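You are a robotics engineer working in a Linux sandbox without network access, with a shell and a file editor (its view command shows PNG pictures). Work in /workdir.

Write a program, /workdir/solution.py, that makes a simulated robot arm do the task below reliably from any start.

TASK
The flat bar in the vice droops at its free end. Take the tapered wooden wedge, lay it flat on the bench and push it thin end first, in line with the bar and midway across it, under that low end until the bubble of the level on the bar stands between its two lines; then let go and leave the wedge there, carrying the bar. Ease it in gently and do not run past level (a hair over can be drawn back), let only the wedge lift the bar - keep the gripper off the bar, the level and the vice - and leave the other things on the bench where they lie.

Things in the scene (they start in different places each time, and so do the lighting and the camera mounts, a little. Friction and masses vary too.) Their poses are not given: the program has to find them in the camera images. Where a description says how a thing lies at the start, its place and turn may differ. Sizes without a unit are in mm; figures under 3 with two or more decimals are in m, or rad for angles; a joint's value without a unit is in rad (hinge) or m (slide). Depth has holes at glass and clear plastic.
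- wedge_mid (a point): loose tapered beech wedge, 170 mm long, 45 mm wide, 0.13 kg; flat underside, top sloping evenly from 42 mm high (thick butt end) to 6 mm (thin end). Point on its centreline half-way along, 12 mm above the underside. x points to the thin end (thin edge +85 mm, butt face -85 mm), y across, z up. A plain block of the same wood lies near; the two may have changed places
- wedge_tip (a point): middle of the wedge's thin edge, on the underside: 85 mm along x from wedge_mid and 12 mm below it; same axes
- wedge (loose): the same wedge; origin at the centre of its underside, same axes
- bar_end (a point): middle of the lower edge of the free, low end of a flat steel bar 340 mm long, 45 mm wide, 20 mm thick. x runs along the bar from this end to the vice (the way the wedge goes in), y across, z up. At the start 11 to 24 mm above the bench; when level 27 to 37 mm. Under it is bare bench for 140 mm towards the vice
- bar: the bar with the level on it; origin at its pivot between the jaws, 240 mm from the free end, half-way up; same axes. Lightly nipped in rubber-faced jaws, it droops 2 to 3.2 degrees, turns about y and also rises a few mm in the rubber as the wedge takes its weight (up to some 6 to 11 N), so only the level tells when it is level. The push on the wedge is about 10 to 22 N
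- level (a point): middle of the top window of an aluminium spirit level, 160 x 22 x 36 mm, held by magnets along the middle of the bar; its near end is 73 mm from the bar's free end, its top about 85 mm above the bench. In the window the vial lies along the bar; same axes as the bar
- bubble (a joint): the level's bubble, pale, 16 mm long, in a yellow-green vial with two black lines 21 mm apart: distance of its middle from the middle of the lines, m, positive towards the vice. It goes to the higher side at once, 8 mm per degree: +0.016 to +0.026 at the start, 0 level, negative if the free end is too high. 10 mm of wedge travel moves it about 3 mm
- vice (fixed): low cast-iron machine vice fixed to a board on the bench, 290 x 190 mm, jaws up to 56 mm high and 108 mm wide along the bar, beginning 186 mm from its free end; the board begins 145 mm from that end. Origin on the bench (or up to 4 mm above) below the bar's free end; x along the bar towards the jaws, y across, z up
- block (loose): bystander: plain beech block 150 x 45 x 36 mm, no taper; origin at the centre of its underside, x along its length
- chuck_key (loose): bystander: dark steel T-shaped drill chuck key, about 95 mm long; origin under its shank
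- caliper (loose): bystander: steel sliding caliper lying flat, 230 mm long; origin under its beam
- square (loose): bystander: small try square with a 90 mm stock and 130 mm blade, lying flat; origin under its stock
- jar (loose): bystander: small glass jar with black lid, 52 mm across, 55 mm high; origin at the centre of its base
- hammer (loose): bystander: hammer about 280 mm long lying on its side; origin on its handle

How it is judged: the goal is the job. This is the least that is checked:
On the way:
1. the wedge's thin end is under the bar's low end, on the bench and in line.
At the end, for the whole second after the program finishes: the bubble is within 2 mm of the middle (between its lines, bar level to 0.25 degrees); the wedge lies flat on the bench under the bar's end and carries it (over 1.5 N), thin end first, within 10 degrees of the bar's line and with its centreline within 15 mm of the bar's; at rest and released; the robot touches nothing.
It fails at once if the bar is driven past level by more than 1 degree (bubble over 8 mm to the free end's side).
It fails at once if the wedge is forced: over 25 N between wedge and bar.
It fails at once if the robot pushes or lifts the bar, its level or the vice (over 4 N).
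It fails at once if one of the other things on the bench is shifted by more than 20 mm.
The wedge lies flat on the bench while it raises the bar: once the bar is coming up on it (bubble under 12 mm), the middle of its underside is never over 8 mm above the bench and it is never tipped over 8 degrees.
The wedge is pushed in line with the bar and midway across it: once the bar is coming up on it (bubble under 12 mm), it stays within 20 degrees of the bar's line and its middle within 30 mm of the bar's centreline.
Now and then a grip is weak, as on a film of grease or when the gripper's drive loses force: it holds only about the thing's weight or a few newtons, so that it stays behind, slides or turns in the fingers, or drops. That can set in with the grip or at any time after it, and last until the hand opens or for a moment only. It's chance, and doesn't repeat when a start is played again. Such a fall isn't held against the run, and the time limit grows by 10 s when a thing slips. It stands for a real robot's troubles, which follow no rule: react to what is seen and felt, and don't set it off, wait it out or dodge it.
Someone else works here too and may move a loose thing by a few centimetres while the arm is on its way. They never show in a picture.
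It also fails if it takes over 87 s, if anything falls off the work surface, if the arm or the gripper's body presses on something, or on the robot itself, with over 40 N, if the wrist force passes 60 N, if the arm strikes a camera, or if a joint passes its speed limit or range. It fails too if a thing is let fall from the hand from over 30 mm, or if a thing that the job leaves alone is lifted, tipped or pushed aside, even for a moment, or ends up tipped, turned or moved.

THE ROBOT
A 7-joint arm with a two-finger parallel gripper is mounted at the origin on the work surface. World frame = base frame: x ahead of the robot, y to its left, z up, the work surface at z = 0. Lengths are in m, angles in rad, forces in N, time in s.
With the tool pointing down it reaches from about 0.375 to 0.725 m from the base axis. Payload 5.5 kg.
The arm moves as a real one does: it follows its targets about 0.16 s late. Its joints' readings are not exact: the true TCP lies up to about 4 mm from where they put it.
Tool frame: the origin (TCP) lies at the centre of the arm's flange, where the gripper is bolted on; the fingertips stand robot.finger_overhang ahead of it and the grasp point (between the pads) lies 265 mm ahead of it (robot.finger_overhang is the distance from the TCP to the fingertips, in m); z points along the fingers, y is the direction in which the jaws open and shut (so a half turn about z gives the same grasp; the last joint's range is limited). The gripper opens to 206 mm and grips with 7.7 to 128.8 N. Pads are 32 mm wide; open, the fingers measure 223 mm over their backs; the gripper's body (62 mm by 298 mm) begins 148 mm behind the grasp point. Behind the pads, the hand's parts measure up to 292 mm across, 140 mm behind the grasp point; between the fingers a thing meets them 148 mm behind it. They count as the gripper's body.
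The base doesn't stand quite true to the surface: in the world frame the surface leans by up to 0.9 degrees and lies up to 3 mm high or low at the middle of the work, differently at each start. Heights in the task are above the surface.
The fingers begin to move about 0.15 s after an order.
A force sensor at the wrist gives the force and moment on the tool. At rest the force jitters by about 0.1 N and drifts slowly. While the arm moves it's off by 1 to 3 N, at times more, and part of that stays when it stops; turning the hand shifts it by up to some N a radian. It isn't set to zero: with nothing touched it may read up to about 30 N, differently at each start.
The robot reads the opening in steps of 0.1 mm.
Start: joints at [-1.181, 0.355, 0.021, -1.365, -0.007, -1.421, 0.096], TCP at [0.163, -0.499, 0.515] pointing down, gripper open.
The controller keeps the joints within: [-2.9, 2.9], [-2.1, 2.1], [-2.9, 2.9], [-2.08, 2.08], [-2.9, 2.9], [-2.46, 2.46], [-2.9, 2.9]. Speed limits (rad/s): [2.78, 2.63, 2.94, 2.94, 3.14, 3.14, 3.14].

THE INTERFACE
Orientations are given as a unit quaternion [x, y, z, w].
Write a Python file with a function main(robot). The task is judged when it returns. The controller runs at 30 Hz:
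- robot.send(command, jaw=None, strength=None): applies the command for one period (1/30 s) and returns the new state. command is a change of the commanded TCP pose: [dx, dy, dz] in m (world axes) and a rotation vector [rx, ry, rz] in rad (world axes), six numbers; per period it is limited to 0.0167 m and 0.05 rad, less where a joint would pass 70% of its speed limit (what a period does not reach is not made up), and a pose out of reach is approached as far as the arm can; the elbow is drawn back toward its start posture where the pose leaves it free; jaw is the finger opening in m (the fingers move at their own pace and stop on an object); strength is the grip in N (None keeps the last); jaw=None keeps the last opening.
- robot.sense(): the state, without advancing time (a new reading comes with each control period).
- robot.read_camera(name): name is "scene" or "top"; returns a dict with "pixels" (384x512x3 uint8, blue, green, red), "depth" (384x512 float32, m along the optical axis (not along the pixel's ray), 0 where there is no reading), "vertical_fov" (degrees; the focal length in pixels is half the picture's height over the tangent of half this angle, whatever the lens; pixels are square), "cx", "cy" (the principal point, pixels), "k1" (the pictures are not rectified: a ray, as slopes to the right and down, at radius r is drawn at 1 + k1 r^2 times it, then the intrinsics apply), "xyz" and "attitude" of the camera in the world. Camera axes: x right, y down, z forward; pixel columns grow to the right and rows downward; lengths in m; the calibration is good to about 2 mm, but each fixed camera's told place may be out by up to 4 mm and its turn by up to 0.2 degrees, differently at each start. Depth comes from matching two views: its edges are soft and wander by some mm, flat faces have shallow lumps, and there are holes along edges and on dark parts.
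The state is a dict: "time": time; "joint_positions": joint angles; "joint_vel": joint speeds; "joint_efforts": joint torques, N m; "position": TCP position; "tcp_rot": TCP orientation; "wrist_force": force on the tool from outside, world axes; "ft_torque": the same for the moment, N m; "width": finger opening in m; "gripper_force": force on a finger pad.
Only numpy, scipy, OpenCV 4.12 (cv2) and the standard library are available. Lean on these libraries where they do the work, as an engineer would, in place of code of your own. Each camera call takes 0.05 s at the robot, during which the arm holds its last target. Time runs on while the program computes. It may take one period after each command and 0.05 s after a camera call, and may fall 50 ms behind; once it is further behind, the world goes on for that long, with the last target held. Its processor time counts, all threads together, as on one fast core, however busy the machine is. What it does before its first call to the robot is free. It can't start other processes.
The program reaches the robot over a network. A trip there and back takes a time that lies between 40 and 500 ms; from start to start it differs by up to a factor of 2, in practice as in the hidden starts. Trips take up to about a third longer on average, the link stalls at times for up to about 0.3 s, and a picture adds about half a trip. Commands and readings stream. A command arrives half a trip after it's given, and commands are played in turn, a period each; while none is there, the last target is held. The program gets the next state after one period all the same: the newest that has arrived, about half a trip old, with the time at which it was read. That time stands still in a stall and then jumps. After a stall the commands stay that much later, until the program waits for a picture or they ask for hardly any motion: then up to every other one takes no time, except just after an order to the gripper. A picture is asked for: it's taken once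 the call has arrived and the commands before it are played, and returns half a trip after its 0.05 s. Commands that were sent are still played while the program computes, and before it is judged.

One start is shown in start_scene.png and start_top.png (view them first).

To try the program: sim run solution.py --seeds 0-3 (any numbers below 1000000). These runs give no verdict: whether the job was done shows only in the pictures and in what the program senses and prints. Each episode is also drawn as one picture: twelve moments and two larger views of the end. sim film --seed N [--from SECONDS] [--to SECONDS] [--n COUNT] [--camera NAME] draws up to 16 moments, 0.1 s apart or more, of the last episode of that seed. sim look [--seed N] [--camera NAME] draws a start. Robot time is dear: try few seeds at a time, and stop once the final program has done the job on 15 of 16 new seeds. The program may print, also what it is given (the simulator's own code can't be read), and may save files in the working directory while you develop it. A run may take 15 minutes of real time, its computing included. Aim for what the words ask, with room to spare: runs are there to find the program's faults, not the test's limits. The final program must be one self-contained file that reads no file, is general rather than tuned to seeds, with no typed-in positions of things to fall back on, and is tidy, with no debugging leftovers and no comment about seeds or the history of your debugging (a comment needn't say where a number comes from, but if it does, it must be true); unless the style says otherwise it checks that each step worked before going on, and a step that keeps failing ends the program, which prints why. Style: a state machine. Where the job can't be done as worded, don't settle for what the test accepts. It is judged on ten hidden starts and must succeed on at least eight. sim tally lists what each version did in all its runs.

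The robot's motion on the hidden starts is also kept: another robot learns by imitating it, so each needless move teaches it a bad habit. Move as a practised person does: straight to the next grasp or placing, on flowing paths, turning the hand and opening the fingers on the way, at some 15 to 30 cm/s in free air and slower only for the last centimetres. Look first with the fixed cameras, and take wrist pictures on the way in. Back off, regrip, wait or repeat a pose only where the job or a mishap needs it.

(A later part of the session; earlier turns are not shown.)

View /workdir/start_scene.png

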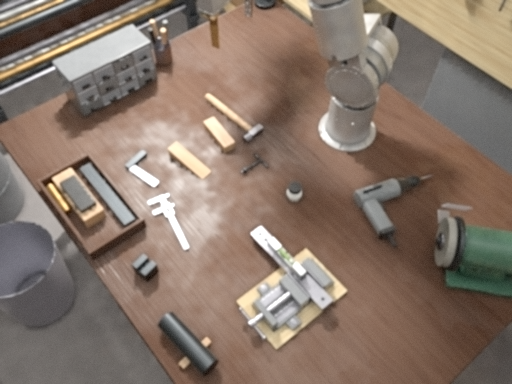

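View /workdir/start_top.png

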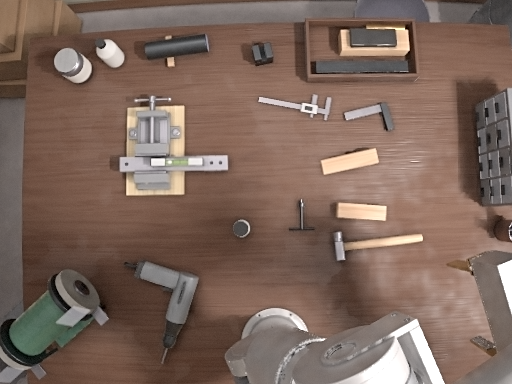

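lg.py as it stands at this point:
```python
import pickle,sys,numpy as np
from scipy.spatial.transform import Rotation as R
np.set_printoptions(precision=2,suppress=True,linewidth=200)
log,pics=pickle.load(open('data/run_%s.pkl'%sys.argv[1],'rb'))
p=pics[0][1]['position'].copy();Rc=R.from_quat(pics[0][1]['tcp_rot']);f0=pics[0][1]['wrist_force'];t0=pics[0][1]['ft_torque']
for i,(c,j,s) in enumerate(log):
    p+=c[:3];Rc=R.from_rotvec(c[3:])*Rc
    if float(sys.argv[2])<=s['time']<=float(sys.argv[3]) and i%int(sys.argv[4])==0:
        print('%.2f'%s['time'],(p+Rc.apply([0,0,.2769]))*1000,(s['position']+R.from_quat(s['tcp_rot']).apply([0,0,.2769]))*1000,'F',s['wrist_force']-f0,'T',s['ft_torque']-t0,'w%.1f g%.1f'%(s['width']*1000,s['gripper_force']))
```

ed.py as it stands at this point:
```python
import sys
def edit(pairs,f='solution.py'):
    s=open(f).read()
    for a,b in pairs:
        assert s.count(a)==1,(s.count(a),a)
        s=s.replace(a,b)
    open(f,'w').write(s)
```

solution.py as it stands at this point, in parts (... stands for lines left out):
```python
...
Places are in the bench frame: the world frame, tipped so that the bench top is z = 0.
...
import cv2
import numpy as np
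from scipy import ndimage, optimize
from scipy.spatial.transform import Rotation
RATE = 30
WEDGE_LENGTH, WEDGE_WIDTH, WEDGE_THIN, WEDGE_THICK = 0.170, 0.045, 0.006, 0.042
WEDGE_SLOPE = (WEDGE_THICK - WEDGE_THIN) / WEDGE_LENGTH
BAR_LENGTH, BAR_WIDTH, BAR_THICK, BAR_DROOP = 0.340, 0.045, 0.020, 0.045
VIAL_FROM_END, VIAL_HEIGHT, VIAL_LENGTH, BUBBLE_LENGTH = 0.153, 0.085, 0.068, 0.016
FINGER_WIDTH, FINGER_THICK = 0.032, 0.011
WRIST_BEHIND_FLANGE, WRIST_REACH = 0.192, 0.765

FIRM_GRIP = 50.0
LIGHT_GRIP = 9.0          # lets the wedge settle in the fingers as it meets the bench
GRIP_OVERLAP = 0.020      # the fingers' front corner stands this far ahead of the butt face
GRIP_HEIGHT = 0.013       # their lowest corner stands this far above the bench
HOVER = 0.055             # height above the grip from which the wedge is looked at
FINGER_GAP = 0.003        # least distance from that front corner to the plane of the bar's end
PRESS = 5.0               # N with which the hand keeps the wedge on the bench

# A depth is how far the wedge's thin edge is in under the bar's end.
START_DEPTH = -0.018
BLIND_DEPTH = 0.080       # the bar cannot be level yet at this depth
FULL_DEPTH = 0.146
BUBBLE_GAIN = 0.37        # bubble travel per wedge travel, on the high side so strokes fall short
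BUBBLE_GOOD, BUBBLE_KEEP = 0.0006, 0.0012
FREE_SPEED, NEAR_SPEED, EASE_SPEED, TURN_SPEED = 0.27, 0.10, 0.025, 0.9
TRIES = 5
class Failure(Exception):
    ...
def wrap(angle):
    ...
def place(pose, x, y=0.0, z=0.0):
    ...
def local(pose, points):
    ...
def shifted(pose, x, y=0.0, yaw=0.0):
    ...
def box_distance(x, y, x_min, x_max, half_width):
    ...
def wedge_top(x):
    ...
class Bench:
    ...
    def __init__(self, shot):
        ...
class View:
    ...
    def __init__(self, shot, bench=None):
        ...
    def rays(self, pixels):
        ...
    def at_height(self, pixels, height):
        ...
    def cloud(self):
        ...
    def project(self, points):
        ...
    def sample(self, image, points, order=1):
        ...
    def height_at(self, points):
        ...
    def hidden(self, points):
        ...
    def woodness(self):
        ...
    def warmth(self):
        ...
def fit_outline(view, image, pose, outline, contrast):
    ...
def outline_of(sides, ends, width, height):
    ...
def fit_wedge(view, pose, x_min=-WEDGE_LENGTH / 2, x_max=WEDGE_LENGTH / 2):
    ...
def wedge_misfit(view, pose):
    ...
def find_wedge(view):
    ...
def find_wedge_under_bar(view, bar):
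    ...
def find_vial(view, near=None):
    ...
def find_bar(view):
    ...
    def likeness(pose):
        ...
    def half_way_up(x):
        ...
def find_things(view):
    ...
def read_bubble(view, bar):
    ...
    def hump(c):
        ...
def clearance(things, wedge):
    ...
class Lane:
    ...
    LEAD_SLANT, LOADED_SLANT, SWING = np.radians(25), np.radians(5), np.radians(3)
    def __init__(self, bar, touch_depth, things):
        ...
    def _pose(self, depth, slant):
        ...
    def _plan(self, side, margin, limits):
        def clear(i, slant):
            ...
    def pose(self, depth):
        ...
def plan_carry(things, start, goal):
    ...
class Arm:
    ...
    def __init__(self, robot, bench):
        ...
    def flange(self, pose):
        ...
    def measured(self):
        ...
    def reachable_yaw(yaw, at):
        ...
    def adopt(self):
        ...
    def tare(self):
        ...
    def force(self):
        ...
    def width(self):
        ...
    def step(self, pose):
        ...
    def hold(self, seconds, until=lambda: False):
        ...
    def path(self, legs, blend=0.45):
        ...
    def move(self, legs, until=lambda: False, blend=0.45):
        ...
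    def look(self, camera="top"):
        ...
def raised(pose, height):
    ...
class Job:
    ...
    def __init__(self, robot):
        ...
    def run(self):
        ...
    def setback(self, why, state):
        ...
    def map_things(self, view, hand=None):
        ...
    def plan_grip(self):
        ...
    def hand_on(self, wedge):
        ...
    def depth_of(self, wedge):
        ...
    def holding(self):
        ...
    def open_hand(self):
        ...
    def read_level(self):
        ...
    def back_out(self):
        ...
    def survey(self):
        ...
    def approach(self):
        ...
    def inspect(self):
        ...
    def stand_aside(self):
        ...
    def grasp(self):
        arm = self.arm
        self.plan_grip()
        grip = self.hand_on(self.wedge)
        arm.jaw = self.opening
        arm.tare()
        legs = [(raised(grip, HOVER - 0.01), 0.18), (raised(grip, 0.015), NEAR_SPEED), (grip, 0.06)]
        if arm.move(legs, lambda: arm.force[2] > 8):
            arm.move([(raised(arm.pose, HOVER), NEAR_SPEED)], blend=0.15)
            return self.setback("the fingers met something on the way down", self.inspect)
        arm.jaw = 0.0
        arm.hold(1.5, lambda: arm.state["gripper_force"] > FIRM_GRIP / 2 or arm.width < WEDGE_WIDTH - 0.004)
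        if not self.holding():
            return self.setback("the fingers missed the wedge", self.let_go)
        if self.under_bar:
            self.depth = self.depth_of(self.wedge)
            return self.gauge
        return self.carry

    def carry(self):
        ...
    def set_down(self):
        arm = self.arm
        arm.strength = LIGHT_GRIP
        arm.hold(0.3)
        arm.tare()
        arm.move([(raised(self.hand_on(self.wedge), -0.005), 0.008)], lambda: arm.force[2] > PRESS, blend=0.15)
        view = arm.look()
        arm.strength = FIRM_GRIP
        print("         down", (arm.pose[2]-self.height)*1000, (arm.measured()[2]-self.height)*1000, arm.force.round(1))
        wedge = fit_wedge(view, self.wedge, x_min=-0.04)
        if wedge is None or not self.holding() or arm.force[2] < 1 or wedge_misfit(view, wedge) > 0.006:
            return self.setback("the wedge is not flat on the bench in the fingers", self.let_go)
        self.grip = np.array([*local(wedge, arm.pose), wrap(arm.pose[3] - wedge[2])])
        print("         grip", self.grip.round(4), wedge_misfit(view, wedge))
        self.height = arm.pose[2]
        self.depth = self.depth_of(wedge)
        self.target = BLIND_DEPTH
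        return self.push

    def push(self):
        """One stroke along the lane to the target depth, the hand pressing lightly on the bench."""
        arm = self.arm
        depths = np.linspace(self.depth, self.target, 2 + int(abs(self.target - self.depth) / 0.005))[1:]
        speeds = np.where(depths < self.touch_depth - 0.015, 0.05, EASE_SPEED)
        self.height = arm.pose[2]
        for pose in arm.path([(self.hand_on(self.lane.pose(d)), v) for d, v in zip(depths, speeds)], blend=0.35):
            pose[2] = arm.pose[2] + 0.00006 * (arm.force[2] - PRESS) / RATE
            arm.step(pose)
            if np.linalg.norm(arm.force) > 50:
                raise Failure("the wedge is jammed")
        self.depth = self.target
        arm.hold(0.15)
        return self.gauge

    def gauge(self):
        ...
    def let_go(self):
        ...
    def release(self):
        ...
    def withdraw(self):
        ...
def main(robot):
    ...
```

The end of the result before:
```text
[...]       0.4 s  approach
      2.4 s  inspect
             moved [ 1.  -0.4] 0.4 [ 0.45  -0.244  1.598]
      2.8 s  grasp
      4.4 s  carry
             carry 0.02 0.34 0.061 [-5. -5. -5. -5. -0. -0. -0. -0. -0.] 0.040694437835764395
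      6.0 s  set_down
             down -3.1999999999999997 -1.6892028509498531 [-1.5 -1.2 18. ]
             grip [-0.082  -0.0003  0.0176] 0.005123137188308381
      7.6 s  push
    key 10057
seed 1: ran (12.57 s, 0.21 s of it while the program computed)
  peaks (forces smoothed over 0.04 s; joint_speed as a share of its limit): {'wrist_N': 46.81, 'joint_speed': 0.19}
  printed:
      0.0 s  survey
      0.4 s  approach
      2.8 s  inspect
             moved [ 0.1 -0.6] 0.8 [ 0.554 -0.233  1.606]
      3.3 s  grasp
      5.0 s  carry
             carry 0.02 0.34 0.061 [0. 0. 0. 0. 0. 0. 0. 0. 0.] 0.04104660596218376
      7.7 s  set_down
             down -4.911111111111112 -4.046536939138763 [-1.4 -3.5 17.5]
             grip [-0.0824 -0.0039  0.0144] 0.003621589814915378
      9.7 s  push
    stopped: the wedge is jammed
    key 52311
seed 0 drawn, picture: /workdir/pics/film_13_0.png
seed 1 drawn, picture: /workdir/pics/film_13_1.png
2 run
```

```bash
cd /workdir; python3 lg.py 10057 6.2 9 2;echo; python3 lg.py 52311 9.0 13 2
```

```text
6.22 [ 536.   -179.7    20.39] [ 536.73 -180.55   25.1 ] F [ 2.78 -2.8   0.17] T [-1.18  0.22 -0.07] w44.9 g49.8
6.28 [ 536.   -179.7    20.39] [ 536.85 -180.67   23.64] F [ 2.28 -1.7  -0.98] T [-1.33  0.23 -0.07] w45.0 g9.0
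6.34 [ 536.   -179.7    20.37] [ 536.76 -180.59   22.52] F [ 3.19 -2.12  0.86] T [-1.01  0.13 -0.08] w45.0 g9.0
6.42 [ 536.   -179.69   20.1 ] [ 536.46 -180.43   21.6 ] F [ 2.9  -2.11  0.7 ] T [-0.96  0.13 -0.08] w45.0 g9.0
6.49 [ 536.   -179.69   19.59] [ 536.25 -180.33   21.28] F [ 3.18 -1.92  0.86] T [-0.93  0.1  -0.09] w45.0 g9.0
6.56 [ 536.   -179.68   19.06] [ 536.09 -180.25   21.13] F [ 3.06 -2.39  1.12] T [-0.94  0.07 -0.1 ] w45.0 g9.0
6.62 [ 536.   -179.68   18.52] [ 535.97 -180.19   21.02] F [ 3.3  -1.7   1.34] T [-0.93  0.07 -0.1 ] w45.0 g9.0
6.68 [ 536.   -179.67   17.99] [ 535.88 -180.16   20.91] F [ 3.63 -2.04  1.36] T [-0.94  0.09 -0.09] w45.0 g9.0
6.74 [ 536.   -179.67   17.46] [ 535.83 -180.22   20.79] F [ 3.19 -1.27  1.23] T [-0.81  0.13 -0.03] w45.0 g9.0
6.82 [ 536.   -179.66   16.92] [ 535.78 -180.34   20.43] F [ 2.89 -2.09  1.19] T [-0.93  0.21  0.  ] w45.0 g9.0
6.89 [ 536.   -179.66   16.39] [ 535.96 -180.04   19.8 ] F [ 3.1  -2.18  1.92] T [-0.94  0.17 -0.03] w45.0 g9.0
6.95 [ 536.   -179.65   15.86] [ 536.13 -179.69   19.26] F [ 2.82 -1.9   1.59] T [-0.93  0.17 -0.03] w44.9 g9.0
7.02 [ 536.   -179.65   15.32] [ 536.27 -179.38   18.66] F [ 2.84 -2.02  1.27] T [-0.92  0.18 -0.02] w44.9 g9.0
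7.08 [ 536.   -179.64   14.79] [ 536.34 -179.23   18.18] F [ 2.91 -1.95  1.43] T [-0.91  0.2  -0.01] w44.9 g9.0
7.16 [ 536.   -179.64   14.26] [ 536.24 -179.4    17.48] F [ 3.33 -1.04  1.97] T [-0.79  0.11 -0.02] w44.9 g9.0
7.22 [ 536.   -179.63   13.72] [ 536.14 -179.62   16.98] F [ 3.02 -1.27  1.27] T [-0.78  0.11 -0.01] w44.9 g9.0
7.28 [ 536.   -179.63   13.19] [ 535.99 -179.63   16.58] F [ 1.4  -1.81 12.23] T [0.06 0.2  0.17] w44.9 g9.0
7.70 [ 536.04 -179.53   13.24] [ 536.51 -180.22   14.5 ] F [ 0.98 -3.19 18.19] T [0.3  0.17 0.2 ] w45.0 g9.0
7.77 [ 536.29 -178.92   13.3 ] [ 536.5  -180.23   14.46] F [ 0.95 -2.9  19.73] T [0.55 0.2  0.22] w45.0 g9.0
7.83 [ 536.9  -177.37   13.37] [ 536.51 -180.22   14.47] F [-0.37 -2.41 23.55] T [0.98 0.36 0.35] w44.7 g50.1
7.90 [ 537.85 -174.87   13.46] [ 536.5  -180.22   14.47] F [-0.35 -2.38 23.92] T [1.06 0.3  0.34] w44.7 g50.0
7.97 [ 538.95 -171.84   13.57] [ 536.51 -180.22   14.47] F [-0.32 -2.56 23.96] T [1.05 0.31 0.34] w44.7 g50.0
8.03 [ 540.06 -168.7    13.67] [ 536.51 -180.22   14.46] F [-1.68 -3.83 28.89] T [1.21 0.54 0.33] w44.7 g50.0
8.11 [ 541.14 -165.55   13.8 ] [ 536.6  -180.2    14.43] F [-1.86 -8.24 41.68] T [1.29 0.23 0.17] w44.7 g50.1

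9.00 [531.92  58.44  11.2 ] [531.75  58.21  14.9 ] F [-0.03 -1.23 -1.81] T [-0.81 -0.22  0.05] w45.0 g9.0
9.07 [531.91  58.44  10.67] [531.87  58.19  14.4 ] F [ 0.06 -1.02 -1.8 ] T [-0.8  -0.24  0.05] w45.0 g9.0
9.13 [531.91  58.44  10.18] [531.96  58.18  13.92] F [-2.14 -2.57 11.  ] T [0.07 0.45 0.2 ] w45.0 g9.0
9.70 [531.91  58.46  10.05] [532.25  57.66  11.  ] F [-1.28 -4.6  16.79] T [-0.06  0.55  0.24] w45.0 g9.0
9.76 [532.05  58.74  10.1 ] [532.25  57.66  11.  ] F [-1.28 -4.73 16.44] T [-0.12  0.53  0.25] w45.0 g9.0
9.82 [532.52  59.76  10.16] [532.24  57.66  11.  ] F [-1.12 -4.61 16.39] T [-0.12  0.52  0.24] w45.0 g9.0
9.89 [533.21  61.77  10.21] [532.25  57.66  11.  ] F [-0.86 -4.73 16.45] T [-0.13  0.52  0.23] w45.0 g9.0
9.96 [533.68  64.59  10.27] [532.26  57.66  11.02] F [-3.53 -4.64 19.41] T [0.21 1.19 0.48] w44.8 g50.0
10.03 [533.58  67.74  10.34] [532.35  57.78  11.04] F [-0.5 -2.8  8.2] T [-0.38  0.06  0.14] w44.8 g50.0
10.10 [533.01  70.97  10.4 ] [532.51  57.95  11.02] F [-1.31 -4.24 14.78] T [-0.16  0.59  0.29] w44.8 g50.0
10.15 [532.28  74.22  10.45] [532.74  58.08  11.02] F [-1.76 -3.36 14.92] T [0.11 0.79 0.34] w44.8 g49.9
10.23 [531.54  77.47  10.52] [533.73  58.94  11.01] F [-1.49 -4.82 14.99] T [-0.21  0.9   0.36] w44.8 g49.9
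10.29 [530.8   80.72  10.59] [534.76  60.26  11.02] F [ 0.03 -5.22 13.83] T [-0.26  0.83  0.33] w44.8 g49.9
10.34 [530.06  83.97  10.66] [535.54  61.75  11.03] F [ 0.51 -5.18 12.48] T [-0.36  0.59  0.24] w44.8 g49.9
10.43 [529.32  87.22  10.72] [535.72  65.38  11.04] F [ 0.4  -3.33  8.59] T [-0.47  0.15  0.1 ] w44.8 g49.9
10.49 [528.58  90.46  10.77] [535.4   68.27  11.05] F [ 0.4  -2.57  1.43] T [-0.73 -0.01  0.09] w44.8 g49.9
10.56 [527.89  93.52  10.79] [535.79  72.12  11.01] F [ 0.65 -5.15 13.48] T [-0.29  0.44  0.18] w44.8 g49.9
10.62 [527.29  96.16  10.85] [535.61  74.93  10.9 ] F [  3.29 -12.76  52.57] T [1.16 1.29 0.23] w44.8 g49.9
10.70 [526.8   98.29  11.01] [535.4   78.22  10.92] F [  1.89 -11.62  44.49] T [0.77 1.19 0.26] w44.8 g49.9
```

```bash
cd /workdir; cat > e1.py <<'E'
from ed import edit
edit([
('''        arm.strength = FIRM_GRIP
''','''        arm.strength = float(np.clip(LIGHT_GRIP * PUSH_HOLD / max(np.linalg.norm(arm.force), 1), 16, 26))
'''),
('''PRESS = 5.0 ''','''PUSH_HOLD = 40.0          # N at which the pads slide while pushing, so the stiff arm cannot press harder
PRESS = 7.0 '''),
('arm.force[2] > PRESS, blend','arm.force[2] > 4, blend'),
('''        self.grip = np.array([*local(wedge, arm.pose), wrap(arm.pose[3] - wedge[2])])
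        print("         grip", self.grip.round(4), wedge_misfit(view, wedge))
        self.height = arm.pose[2]
''','''        wedge = shifted([*place(wedge, 0.03)[:2], arm.pose[3]], -0.03)
        self.grip = np.array([*local(wedge, arm.pose), 0])
        print("         grip", self.grip.round(4), wedge_misfit(view, wedge), arm.strength)
        arm.step(np.r_[arm.pose[:2], arm.measured()[2] - 0.0002, arm.pose[3:]])
'''),
('''        for pose in arm.path([(self.hand_on(self.lane.pose(d)), v) for d, v in zip(depths, speeds)], blend=0.35):
''','''        astray = arm.pose - self.hand_on(self.lane.pose(self.depth))
        fading = np.clip(1 - abs(depths - self.depth) / 0.03, 0, 1)
        poses = np.array([self.hand_on(self.lane.pose(depth)) for depth in depths]) + fading[:, None] * astray
        for pose in arm.path(zip(poses, speeds), blend=0.4):
'''),
('''        arm.jaw = 0.0
''','''        arm.jaw, arm.strength = 0.0, FIRM_GRIP
'''),
('np.linalg.norm(arm.force) > 50','np.linalg.norm(arm.force) > 55'),
])
E
python3 e1.py; cat solution.py wrap.txt > dev.py; sim run dev.py --seeds 0-1;  python3 lg.py 10057 7.5 25 4
```

```text
seed 0: ran (18.27 s, 0.19 s of it while the program computed)
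  peaks (forces smoothed over 0.04 s; joint_speed as a share of its limit): {'wrist_N': 39.32, 'joint_speed': 0.19}
  printed:
      0.0 s  survey
      0.4 s  approach
      2.4 s  inspect
             moved [ 1.  -0.4] 0.4 [ 0.45  -0.244  1.598]
      2.8 s  grasp
      4.3 s  carry
             carry 0.02 0.34 0.061 [-5. -5. -5. -5. -0. -0. -0. -0. -0.] 0.040694437835764395
      6.0 s  set_down
             down -2.933333333333333 -1.352458039023386 [-1.7 -1.  18.1]
             grip [-0.0819  0.0016  0.    ] 0.004343237255951938 19.721138612264387
      7.6 s  push
     11.3 s  gauge
             bubble +6.9 mm (top camera)
             depth 0.08 [-2.7 -1.2 -4.1] [-0.0001  0.0013 -0.      0.0028  0.0004] 0.0186
     11.7 s  push
     13.0 s  gauge
             bubble +1.0 mm (top camera)
             depth 0.0987599099058217 [-1.6 -3.4 -5.4] [-0.0002 -0.0004  0.0004 -0.0002 -0.0009] 0.0178
     13.3 s  push
     14.0 s  gauge
             bubble +0.2 mm (top camera)
             depth 0.10139094179478438 [-1.5 -4.2 -5.3] [ 0.0006 -0.0007  0.0007  0.0001 -0.0013] 0.0174
     14.3 s  release
             bubble +2.6 mm (top camera)
     15.1 s  withdraw
             bubble +3.0 mm (top camera)
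    key 10057
seed 1: ran (21.24 s, 0.19 s of it while the program computed)
  peaks (forces smoothed over 0.04 s; joint_speed as a share of its limit): {'wrist_N': 36.36, 'joint_speed': 0.19}
  printed:
      0.0 s  survey
      0.4 s  approach
      2.8 s  inspect
             moved [ 0.1 -0.7] 0.8 [ 0.554 -0.233  1.607]
      3.3 s  grasp
      5.0 s  carry
             carry 0.02 0.34 0.061 [0. 0. 0. 0. 0. 0. 0. 0. 0.] 0.04104660596218376
      7.7 s  set_down
             down -4.911111111111112 -4.052034028806094 [-1.3 -3.6 17.9]
             grip [-0.0824 -0.0022  0.    ] 0.0030297891366131186 19.664045138290362
      9.7 s  push
     13.3 s  gauge
             bubble +9.2 mm (top camera)
             depth 0.08 [-0.  -2.  -3.9] [-0.0001 -0.0001  0.0002 -0.0008 -0.0003] 0.0158
     13.8 s  push
     15.3 s  gauge
             bubble +1.7 mm (top camera)
             depth 0.10493052023719371 [-0.1 -3.7 -4.5] [-0.0002 -0.0001  0.0002 -0.0005 -0.0002] 0.0149
     15.8 s  push
     16.5 s  gauge
             bubble +0.4 mm (top camera)
             depth 0.10951132176183033 [ 1.7 -2.6 -4.2] [ 0.0005  0.0003  0.0005  0.     -0.0001] 0.0145
     16.9 s  release
             bubble +1.5 mm (top camera)
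     17.9 s  withdraw
             bubble +1.5 mm (top camera)
    key 52311
seed 0 drawn, picture: /workdir/pics/film_15_0.png
seed 1 drawn, picture: /workdir/pics/film_15_1.png
2 run
7.69 [ 536.01 -179.58   14.88] [ 536.52 -180.16   14.75] F [ 1.18 -2.65 19.73] T [0.56 0.18 0.21] w45.0 g9.0
7.82 [ 536.47 -178.     14.99] [ 536.53 -180.16   14.75] F [ 0.69 -2.66 21.57] T [0.69 0.11 0.23] w44.9 g19.7
7.95 [ 537.86 -173.17   15.15] [ 536.53 -180.16   14.74] F [ 0.79 -2.79 21.54] T [0.69 0.1  0.24] w44.9 g19.7
8.09 [ 539.69 -166.84   15.34] [ 536.54 -180.15   14.72] F [-2.47 -5.37 30.65] T [0.84 0.63 0.46] w44.9 g19.8
8.20 [ 541.53 -160.43   15.59] [ 536.6  -179.97   14.53] F [ 0.04 -8.15 38.63] T [ 1.03 -0.36  0.16] w44.9 g19.8
8.35 [ 543.41 -154.04   15.91] [ 537.29 -177.53   13.63] F [  0.04 -12.27  38.17] T [ 0.07 -0.57 -0.11] w44.9 g19.8
8.49 [ 545.39 -147.79   16.22] [ 538.58 -171.96   13.64] F [  0.78 -10.94  36.93] T [ 0.04 -0.63 -0.17] w44.9 g19.7
8.62 [ 547.14 -142.61   16.51] [ 540.   -166.08   13.69] F [  0.8  -11.14  33.68] T [ 0.05 -0.52 -0.14] w44.9 g19.7
8.76 [ 548.4  -138.97   16.76] [ 541.77 -159.24   13.76] F [ 2.61 -8.55 29.72] T [-0.11 -0.59 -0.15] w44.9 g19.7
8.88 [ 549.49 -135.81   16.97] [ 543.34 -153.69   13.82] F [ 1.45 -8.23 25.38] T [-0.23 -0.6  -0.16] w44.9 g19.8
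9.01 [ 550.58 -132.66   17.14] [ 544.82 -148.6    13.88] F [ 1.97 -7.44 23.56] T [-0.36 -0.56 -0.18] w44.9 g19.8
9.16 [ 551.67 -129.51   17.3 ] [ 546.06 -144.55   13.94] F [ 2.42 -6.7  20.52] T [-0.45 -0.5  -0.17] w44.9 g19.8
9.29 [ 552.83 -126.4    17.44] [ 547.04 -141.37   13.98] F [ 2.62 -6.59 18.05] T [-0.52 -0.46 -0.17] w44.9 g19.7
9.42 [ 554.41 -123.53   17.55] [ 547.96 -138.33   14.02] F [ 2.26 -6.18 16.78] T [-0.59 -0.41 -0.16] w44.9 g19.7
9.55 [ 556.25 -120.81   17.66] [ 548.95 -135.06   14.06] F [ 2.55 -5.68 14.88] T [-0.61 -0.37 -0.16] w44.9 g19.7
9.68 [ 557.86 -117.97   17.75] [ 549.94 -132.04   14.1 ] F [ 2.79 -5.87 14.08] T [-0.66 -0.33 -0.16] w44.9 g19.7
9.82 [ 559.92 -115.61   17.82] [ 550.94 -128.75   14.16] F [ 2.95 -4.61 10.25] T [-0.77 -0.22 -0.14] w44.9 g19.7
9.93 [ 562.66 -113.83   17.86] [ 551.94 -125.49   14.22] F [ 2.26 -3.09  5.61] T [-0.93 -0.04 -0.1 ] w44.9 g19.7
10.07 [ 565.28 -111.84   17.85] [ 554.38 -121.33   14.78] F [ 1.61 -2.43 -0.94] T [-1.61  0.44  0.07] w44.9 g19.7
10.22 [ 567.42 -109.37   17.81] [ 559.94 -117.76   17.75] F [ 1.31 -3.02 -1.72] T [-1.97  0.46  0.03] w44.9 g19.7
10.36 [ 568.91 -106.46   17.77] [ 564.54 -115.13   19.39] F [ 2.56 -4.68 -2.11] T [-2.23  0.4  -0.06] w44.9 g19.8
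10.48 [ 569.91 -103.29   17.72] [ 566.66 -112.57   18.62] F [ 3.25 -4.36 -0.89] T [-1.99  0.15 -0.13] w44.9 g19.7
10.62 [ 570.75 -100.07   17.69] [ 568.1  -109.48   18.02] F [ 2.83 -5.18  0.33] T [-1.84  0.09 -0.1 ] w44.9 g19.7
10.76 [571.56 -96.84  17.67] [ 569.17 -106.42   18.02] F [ 1.91 -5.63  0.82] T [-1.9   0.07 -0.13] w44.9 g19.7
10.88 [572.36 -93.65  17.65] [ 569.74 -103.32   18.01] F [ 1.98 -5.23  0.26] T [-1.96  0.15 -0.07] w44.9 g19.7
11.03 [572.94 -91.32  17.61] [570.37 -99.81  18.01] F [ 2.14 -5.8  -0.12] T [-2.04  0.13 -0.07] w44.9 g19.7
11.15 [573.12 -90.6   17.56] [571.2  -96.93  17.8 ] F [ 1.07 -5.49 -0.36] T [-1.95  0.25  0.06] w44.9 g19.7
11.29 [573.13 -90.57  17.53] [571.55 -93.76  16.51] F [ 1.81 -5.89 -0.72] T [-2.06  0.   -0.15] w44.9 g19.7
11.74 [573.14 -90.54  17.49] [573.05 -89.27  17.61] F [ 1.62 -2.21 -4.28] T [-1.87  0.59  0.28] w44.9 g19.7
11.89 [573.34 -89.74  17.4 ] [573.18 -89.92  17.75] F [ 2.77 -1.87 -3.92] T [-1.7   0.36  0.09] w44.9 g19.7
12.02 [573.95 -87.3   17.34] [573.2  -90.41  17.81] F [ 2.92 -1.47 -3.9 ] T [-1.69  0.24 -0.  ] w44.9 g19.7
12.16 [574.75 -84.1   17.29] [573.18 -90.64  17.77] F [ 1.87 -2.7  -3.24] T [-2.02  0.45  0.09] w44.9 g19.7
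12.27 [575.56 -80.87  17.24] [573.55 -90.29  17.67] F [ 0.89 -5.3  -3.54] T [-2.59  0.58  0.14] w44.9 g19.7
12.41 [576.37 -77.63  17.18] [574.46 -87.53  17.67] F [ 1.31 -5.23 -4.26] T [-2.78  0.38 -0.06] w44.9 g19.7
12.56 [577.13 -74.57  17.12] [575.17 -83.21  17.64] F [ 1.87 -5.02 -4.52] T [-2.87  0.38 -0.04] w44.9 g19.7
12.68 [577.59 -72.74  17.05] [575.89 -79.82  17.55] F [ 1.58 -6.07 -4.87] T [-2.89  0.42 -0.03] w44.9 g19.7
12.82 [577.68 -72.37  16.96] [576.54 -76.95  17.44] F [ 1.48 -6.33 -4.98] T [-2.91  0.42 -0.02] w44.9 g19.7
12.96 [577.68 -72.37  16.94] [577.22 -74.11  17.39] F [ 1.93 -6.42 -4.43] T [-2.94  0.41 -0.03] w44.9 g19.7
13.44 [577.71 -72.26  16.86] [577.53 -72.75  17.35] F [ 1.17 -5.39 -5.16] T [-2.71  0.54  0.17] w44.9 g19.7
13.57 [577.95 -71.3   16.77] [577.53 -72.75  17.35] F [ 1.46 -5.78 -5.08] T [-2.74  0.51  0.15] w44.9 g19.7
13.69 [578.25 -70.09  16.69] [577.52 -72.75  17.35] F [ 1.89 -5.54 -4.61] T [-2.77  0.42  0.1 ] w44.9 g19.7
13.83 [578.32 -69.81  16.6 ] [577.71 -72.6   17.3 ] F [-0.   -6.38 -4.73] T [-2.82  0.74  0.22] w44.9 g19.7
13.97 [578.32 -69.81  16.58] [578.42 -71.53  17.31] F [ 0.37 -6.32 -4.56] T [-2.93  0.59  0.09] w44.9 g19.7
14.43 [578.32 -69.81  16.58] [578.91 -70.56  17.31] F [ 1.23 -6.49 -5.51] T [-2.93  0.54  0.1 ] w44.9 g19.7
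14.56 [578.32 -69.81  16.58] [578.91 -70.55  17.31] F [ 1.15 -6.4  -4.95] T [-2.93  0.57  0.1 ] w44.9 g19.7
14.69 [578.32 -69.81  16.58] [579.04 -70.35  17.39] F [ 3.51 -1.98  2.23] T [-0.97 -0.01 -0.09] w46.8 g0.0
15.18 [578.31 -69.86  16.74] [579.14 -69.73  17.48] F [ 2.66 -1.57  1.97] T [-0.95  0.11 -0.06] w59.0 g0.0
15.30 [578.01 -71.09  20.83] [578.94 -69.8   17.4 ] F [ 2.81 -1.7   1.67] T [-0.93  0.09 -0.06] w59.0 g0.0
15.43 [576.98 -75.35  35.  ] [578.73 -69.72  17.31] F [ 2.84 -1.72  1.79] T [-0.93  0.1  -0.05] w59.0 g0.0
15.57 [575.4  -81.87  56.7 ] [578.72 -69.72  17.34] F [ 3.44 -1.97  0.89] T [-0.99  0.04 -0.09] w59.0 g0.0
15.68 [573.73 -88.76  79.62] [574.68 -68.11  21.31] F [ 3.31 -0.58 -0.74] T [-0.9   0.14 -0.02] w59.0 g0.0
15.82 [572.19 -95.09 100.68] [574.16 -72.81  39.92] F [ 3.41 -0.68  1.14] T [-0.93  0.09 -0.06] w59.0 g0.0
15.97 [571.26 -98.91 113.4 ] [575.33 -82.34  66.79] F [ 3.15 -0.85  1.26] T [-0.93  0.07 -0.05] w59.0 g0.0
16.10 [571.03 -99.87 116.58] [573.82 -89.53  87.91] F [ 3.53 -1.78  2.33] T [-0.93  0.12 -0.05] w59.0 g0.0
```

```bash
cd /workdir; python3 - <<'E'
import pickle,numpy as np
np.set_printoptions(precision=1,suppress=True,linewidth=200)
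log,p=pickle.load(open('data/run_10057.pkl','rb'))
q0=None
for c,j,s in log[::3]:
    if 6.3<s['time']<11.4:
        if q0 is None:q0=s['joint_positions'];e0=s['joint_efforts']
        print('%.2f'%s['time'],(s['joint_positions']-q0)*1000,s['joint_efforts']-e0,s['wrist_force'])
E
python3 lg.py 52311 9.6 18 5
```

```text
6.32 [0. 0. 0. 0. 0. 0. 0.] [0. 0. 0. 0. 0. 0. 0.] [  8.8   9.1 -18.1]
6.42 [-0.   1.7  0.  -0.7  0.   1.3  0.6] [-4.2  1.7  3.7 -0.3 -0.4  0.2  0. ] [  8.8   9.5 -18.3]
6.50 [ 0.   2.   0.  -1.4  0.   1.9  1.1] [-8.2  5.3  7.8 -0.  -1.1  0.1 -0. ] [  9.1   9.5 -17.8]
6.61 [ 0.   2.  -0.  -2.1  0.   2.4  1.6] [-14.3   5.5  14.6  -0.1  -2.4   0.2  -0. ] [  9.2   9.5 -18. ]
6.71 [-0.   2.   0.  -2.7  0.   3.   1.9] [-19.8   9.8  22.3  -0.6  -3.8   0.3  -0. ] [  9.1   9.8 -17.7]
6.81 [-0.8  2.3  0.5 -3.5  0.   4.2  1.9] [-18.1  10.9  26.   -0.4  -5.4   0.5   0. ] [  8.8   9.  -17.8]
6.92 [-2.3  3.5  2.9 -4.5  0.   6.1  1.9] [-16.4   7.6  23.3  -0.2  -7.4   0.3   0. ] [  8.4   9.4 -17.4]
7.02 [-3.5  4.7  4.9 -5.5  0.   7.8  1.9] [-16.4   6.5  22.7  -0.2  -9.4   0.3  -0.1] [  8.7   9.3 -17.8]
7.10 [-4.2  5.5  5.9 -6.2 -0.1  9.2  1.8] [-16.6   6.8  23.2  -0.2 -10.6   0.4  -0.1] [  9.   10.1 -17.5]
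7.21 [-4.8  6.4  6.9 -7.1 -1.7 11.1  1.9] [-17.    7.3  23.3  -0.3 -10.    0.4  -0.3] [  8.9   9.9 -17.6]
7.64 [-6.8  8.8  9.5 -9.1 -3.2 16.5  1.8] [-15.5  13.8  23.8  -3.4 -10.4   1.5  -0.6] [ 7.1  8.4 -0.8]
7.75 [-6.8  9.   9.6 -9.1 -3.2 16.7  1.8] [-15.9  15.1  24.   -3.7 -10.5   1.8  -0.6] [ 7.2  8.5 -0.3]
7.85 [-6.8  9.   9.6 -9.1 -3.2 16.7  1.8] [-16.2   6.6  24.3  -2.5 -10.6   0.9  -0.6] [6.5 8.4 2.4]
7.95 [-6.8  9.   9.6 -9.1 -3.2 16.7  1.8] [-16.4  -2.5  25.9  -1.8 -11.1  -0.6  -0.3] [6.7 8.6 2.5]
8.04 [-6.9  9.   9.9 -9.1 -3.7 16.7  1.9] [ -9.3  -9.3  25.2  -4.6 -10.3  -0.4   0.1] [4.8 7.2 7.4]
8.16 [-6.9  8.9 10.4 -9.2 -4.  16.9  4.4] [ 16.6 -26.2  25.7 -11.7  -9.3   1.8   0.2] [ 6.1  4.  16.9]
8.24 [ -6.4   8.9  10.5 -10.7  -4.   18.9   8.1] [ 34.4 -42.2  27.1 -14.3  -8.    1.6   0.1] [ 5.6  1.3 21.2]
8.35 [ -1.8   7.4  10.5 -14.9  -4.1  24.1  14.1] [ 31.7 -41.   28.5 -12.7  -5.9   0.5   0.1] [ 5.9 -0.9 19.1]
8.43 [  4.1   5.2  10.5 -18.8  -4.1  27.8  19.3] [ 28.1 -37.   29.5 -12.3  -4.1   0.5   0.1] [ 6.2 -0.4 18. ]
8.55 [ 13.6   1.9  11.  -24.6  -4.1  33.   26.8] [ 25.3 -36.8  27.5 -11.   -1.5   0.4   0.1] [ 7.   0.5 16.3]
8.65 [ 21.8  -0.7  11.6 -29.2  -4.1  37.3  33.5] [ 24.6 -37.6  26.9 -10.3   0.7   0.5   0.1] [ 6.8 -0.5 15.4]
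8.76 [ 30.7  -3.3  11.9 -33.9  -2.7  41.8  40.8] [ 23.5 -39.5  26.8  -8.8   0.2   0.4   0.1] [ 8.5  2.8 10.7]
8.85 [ 37.9  -5.2  12.2 -37.5  -1.4  45.3  46.8] [ 21.6 -39.7  26.3  -8.    0.2   0.3   0.1] [6.9 3.4 7.1]
8.94 [ 44.4  -6.8  12.6 -40.3  -0.4  48.3  52.1] [ 19.8 -40.9  25.9  -7.1   0.1   0.2   0.1] [7.1 3.1 5.5]
9.06 [ 50.8  -8.2  12.9 -42.9   0.5  51.1  57.5] [ 20.4 -42.9  25.6  -6.8   0.1   0.2   0.1] [7.2 3.9 3.1]
9.16 [ 55.2  -9.2  13.  -44.7   1.2  53.1  61.4] [ 21.8 -44.5  25.7  -6.6   0.2   0.2   0.1] [8.3 4.7 1.5]
9.25 [ 58.9 -10.   13.1 -46.1   1.7  54.8  64.9] [ 22.3 -45.4  25.7  -6.3   0.2   0.2   0.1] [8.  4.8 0.1]
9.36 [ 63.4 -11.   13.3 -47.9   2.4  56.8  68.9] [ 22.1 -46.2  25.5  -5.8   0.2   0.2   0.1] [ 8.4  5.6 -1.7]
9.44 [ 66.9 -11.7  13.4 -49.1   2.9  58.3  71.9] [ 21.9 -46.7  25.4  -5.4   0.2   0.2   0.1] [ 7.9  5.7 -2.1]
9.55 [ 71.5 -12.6  13.5 -50.7   3.5  60.1  75.7] [ 21.4 -46.2  25.6  -4.4   0.1   0.1   0. ] [ 8.4  5.7 -4.2]
9.66 [ 75.9 -13.   14.  -51.3   3.6  61.1  78.8] [ 18.7 -45.6  25.6  -3.   -0.3   0.1   0. ] [ 8.8  5.5 -5.4]
9.74 [ 78.6 -13.   14.8 -51.3   3.6  61.2  80.2] [ 20.4 -39.4  25.7   1.6  -1.4  -0.3   0. ] [ 8.3  6.2 -6.3]
9.85 [ 81.8 -13.   16.4 -51.3   3.6  61.2  81.5] [ 21.8 -27.9  25.4  10.5  -3.9  -2.    0. ] [ 8.7  7.1 -9.3]
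9.93 [ 84.6 -13.   17.9 -51.4   3.6  61.2  82.5] [ 21.  -21.9  24.3  15.9  -5.6  -3.    0. ] [  8.2   8.3 -13.4]
10.05 [ 89.4 -13.   19.6 -50.4   3.6  61.2  83.9] [ 23.4 -20.7  26.3  25.   -7.5  -6.7   0. ] [  7.6   8.9 -19.8]
10.15 [ 94.8 -13.   22.1 -45.    2.8  60.   83.9] [ 18.3   0.8  27.2  25.7 -10.  -10.7  -0.2] [  8.5   9.1 -21.6]
10.26 [ 99.6 -12.   26.5 -33.9  -3.1  51.4  82.5] [17.  23.  26.5 21.4 -8.9 -9.8 -1. ] [  7.1   8.1 -21.2]
10.36 [102.7  -7.7  31.3 -22.6  -8.8  43.4  78.1] [ 19.2  13.4  25.5  17.6  -8.6 -10.   -1. ] [  8.5   6.7 -21.1]
10.46 [105.1  -1.9  35.5 -13.4 -13.8  36.5  74.4] [ 21.3   2.5  25.   16.7  -8.7 -10.1  -1. ] [  8.9   7.3 -20.8]
10.56 [107.8   2.5  38.8  -6.9 -17.6  31.2  71.9] [22.4 -0.8 24.7 16.4 -8.8 -9.9 -1. ] [  8.6   6.7 -19.1]
10.66 [111.1   4.7  40.8  -3.3 -20.   28.4  71.2] [22.5  0.5 24.7 16.3 -8.7 -9.8 -0.9] [  9.    5.7 -18.5]
10.76 [115.    5.1  41.7  -2.3 -20.8  27.8  71.2] [22.1  2.3 25.2 17.  -8.6 -9.7 -0.4] [  7.8   5.7 -18.2]
10.86 [119.3   5.1  41.8  -2.3 -20.9  27.8  72.7] [21.7 -3.5 25.4 13.7 -8.1 -8.   0.1] [  7.7   5.9 -19.1]
10.95 [123.3   5.1  41.8  -2.3 -20.9  27.8  75.8] [ 21.6 -11.2  24.3   8.6  -6.8  -5.3   0.1] [  8.4   5.8 -19.6]
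11.06 [128.    5.1  41.8  -2.3 -20.9  27.8  79.5] [ 21.7 -22.7  22.4   0.5  -4.6  -0.8   0.1] [  8.3   5.9 -19.4]
11.15 [132.    5.1  41.7  -2.8 -20.9  29.4  82.5] [ 21.6 -34.6  20.2  -3.2  -2.1   0.4   0.2] [  7.    5.9 -19.4]
11.26 [136.5   5.1  41.8  -5.7 -20.9  33.8  86.2] [ 20.4 -50.   16.9  -0.4   1.2  -0.5   0. ] [  7.8   5.3 -19.4]
11.34 [139.5   5.1  41.8  -8.  -20.2  35.9  88.3] [ 18.8 -61.6  13.9   1.3   1.9  -0.3   0.1] [  7.6   6.1 -20.1]
9.81 [531.84  58.94  10.79] [532.26  57.66  11.01] F [-1.16 -4.69 16.42] T [-0.12  0.55  0.24] w45.0 g9.0
9.97 [531.13  63.59  10.94] [532.27  57.65  11.02] F [-1.94 -4.57 17.84] T [0.03 0.73 0.31] w44.9 g19.6
10.13 [529.91  71.61  11.05] [532.34  58.01  11.07] F [ 0.38 -1.45 -0.6 ] T [-0.88 -0.32  0.02] w44.9 g19.6
10.31 [528.66  79.85  11.03] [532.53  60.25  11.06] F [ 0.57 -2.07 -0.96] T [-0.92 -0.14  0.07] w44.9 g19.6
10.47 [527.27  88.06  11.08] [533.5   66.3   10.88] F [ 2.44 -9.21 33.89] T [0.54 0.14 0.11] w44.9 g19.6
10.63 [525.75  95.39  11.4 ] [533.3   73.66  10.82] F [ 2.45 -9.46 34.04] T [0.56 0.04 0.05] w44.9 g19.7
10.80 [524.64 100.29  11.72] [531.85  82.08  10.84] F [ 1.52 -7.93 32.64] T [ 0.5  -0.04  0.02] w44.9 g19.7
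10.98 [523.72 104.36  12.02] [530.07  91.06  10.88] F [ 2.32 -7.57 28.08] T [ 0.34 -0.23 -0.02] w44.9 g19.7
11.13 [522.79 108.42  12.28] [528.43  97.08  10.91] F [ 1.9  -5.83 22.15] T [ 0.18 -0.43 -0.06] w44.9 g19.7
11.31 [521.87 112.48  12.47] [527.07 101.91  10.94] F [ 1.59 -4.55 17.36] T [-0.05 -0.52 -0.08] w44.9 g19.7
11.45 [520.95 116.54  12.62] [526.06 105.38  10.97] F [ 1.76 -4.86 13.58] T [-0.2  -0.52 -0.07] w44.9 g19.7
11.65 [520.02 120.61  12.73] [524.58 110.37  11.  ] F [ 1.19 -4.23 10.21] T [-0.37 -0.49 -0.06] w44.9 g19.7
11.81 [519.1  124.67  12.82] [523.46 114.31  11.03] F [ 0.94 -3.19  8.02] T [-0.47 -0.46 -0.04] w44.9 g19.7
11.96 [518.17 128.73  12.88] [522.52 117.93  11.05] F [ 1.47 -3.81  7.22] T [-0.67 -0.5  -0.02] w44.9 g19.7
12.14 [517.25 132.79  12.93] [521.41 122.32  11.08] F [ 1.07 -3.28  5.31] T [-0.82 -0.52 -0.01] w44.9 g19.7
12.30 [516.32 136.86  12.97] [520.48 126.08  11.09] F [ 1.28 -3.71  5.33] T [-0.95 -0.53  0.  ] w44.9 g19.7
12.47 [515.4  140.92  13.  ] [519.52 130.12  11.11] F [ 0.67 -4.06  4.38] T [-1.04 -0.55  0.02] w44.9 g19.7
12.63 [514.47 144.98  13.03] [518.63 133.92  11.12] F [ 0.89 -4.14  4.53] T [-1.13 -0.58  0.02] w44.9 g19.7
12.81 [513.55 149.01  13.05] [517.65 138.13  11.13] F [ 0.96 -4.27  3.34] T [-1.21 -0.6   0.02] w44.9 g19.7
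12.98 [512.92 151.78  13.04] [515.44 142.53  11.46] F [ 1.3  -3.72 -4.78] T [-1.8  -0.68 -0.02] w44.9 g19.7
13.14 [512.81 152.25  12.95] [513.78 146.27  12.43] F [ 0.48 -2.5  -5.76] T [-2.12 -0.64  0.04] w44.9 g19.7
13.79 [512.81 152.26  12.93] [512.79 151.87  13.26] F [ 0.6  -2.73 -7.12] T [-2.13 -0.6   0.13] w44.9 g19.7
13.96 [512.62 153.09  12.83] [512.78 151.87  13.25] F [ 0.45 -3.08 -7.04] T [-2.19 -0.62  0.12] w44.9 g19.7
14.10 [511.88 156.32  12.73] [512.78 151.87  13.25] F [ 0.5  -3.03 -6.86] T [-2.2  -0.68  0.1 ] w44.9 g19.7
14.28 [510.96 160.38  12.65] [512.67 152.06  13.27] F [ 0.83 -3.53 -6.74] T [-2.33 -0.73  0.05] w44.9 g19.7
14.47 [510.03 164.44  12.56] [512.69 154.22  13.26] F [ 0.07 -3.25 -7.66] T [-2.42 -0.59  0.16] w44.9 g19.7
14.61 [509.1  168.5   12.47] [512.23 157.77  12.9 ] F [ 1.3  -3.83 -6.17] T [-2.18 -0.74  0.03] w44.9 g19.7
14.79 [508.18 172.56  12.4 ] [510.34 162.32  12.51] F [ 1.28 -5.11 -5.35] T [-2.01 -0.67  0.08] w44.9 g19.7
14.95 [507.45 175.75  12.32] [509.6  165.89  12.71] F [ 0.38 -5.19 -6.65] T [-2.22 -0.67  0.1 ] w44.9 g19.7
15.12 [507.27 176.56  12.22] [508.74 169.96  12.66] F [ 0.66 -5.47 -6.47] T [-2.27 -0.71  0.1 ] w44.9 g19.7
15.28 [507.26 176.56  12.2 ] [507.85 173.67  12.59] F [ 0.72 -4.78 -7.31] T [-2.28 -0.73  0.09] w44.9 g19.7
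15.92 [507.15 177.05  12.09] [507.18 176.23  12.57] F [ 0.68 -4.51 -7.18] T [-2.13 -0.62  0.23] w44.9 g19.7
16.07 [506.6  179.48  11.99] [507.17 176.23  12.57] F [ 0.62 -4.79 -7.27] T [-2.15 -0.64  0.21] w44.9 g19.7
16.25 [506.26 180.96  11.89] [507.13 176.24  12.56] F [ 1.48 -5.74 -7.11] T [-2.35 -0.88  0.03] w44.9 g19.7
16.42 [506.24 181.03  11.82] [507.23 177.34  12.55] F [ 0.38 -5.83 -7.24] T [-2.39 -0.59  0.21] w44.9 g19.7
17.00 [506.24 181.03  11.82] [506.83 181.05  12.42] F [ 2.28 -3.31 -6.58] T [-1.72 -1.1  -0.21] w44.9 g19.7
17.17 [506.24 181.03  11.82] [506.79 181.04  12.41] F [ 2.4  -3.54 -6.47] T [-1.66 -1.17 -0.29] w44.9 g19.7
17.34 [506.24 181.03  11.82] [506.74 181.09  12.42] F [ 0.24 -1.52 -1.84] T [-0.84 -0.28  0.02] w49.1 g0.0
17.93 [506.25 180.98  11.98] [506.62 180.79  12.43] F [ 0.06 -0.46 -1.5 ] T [-0.8  -0.24  0.02] w59.0 g0.0
```

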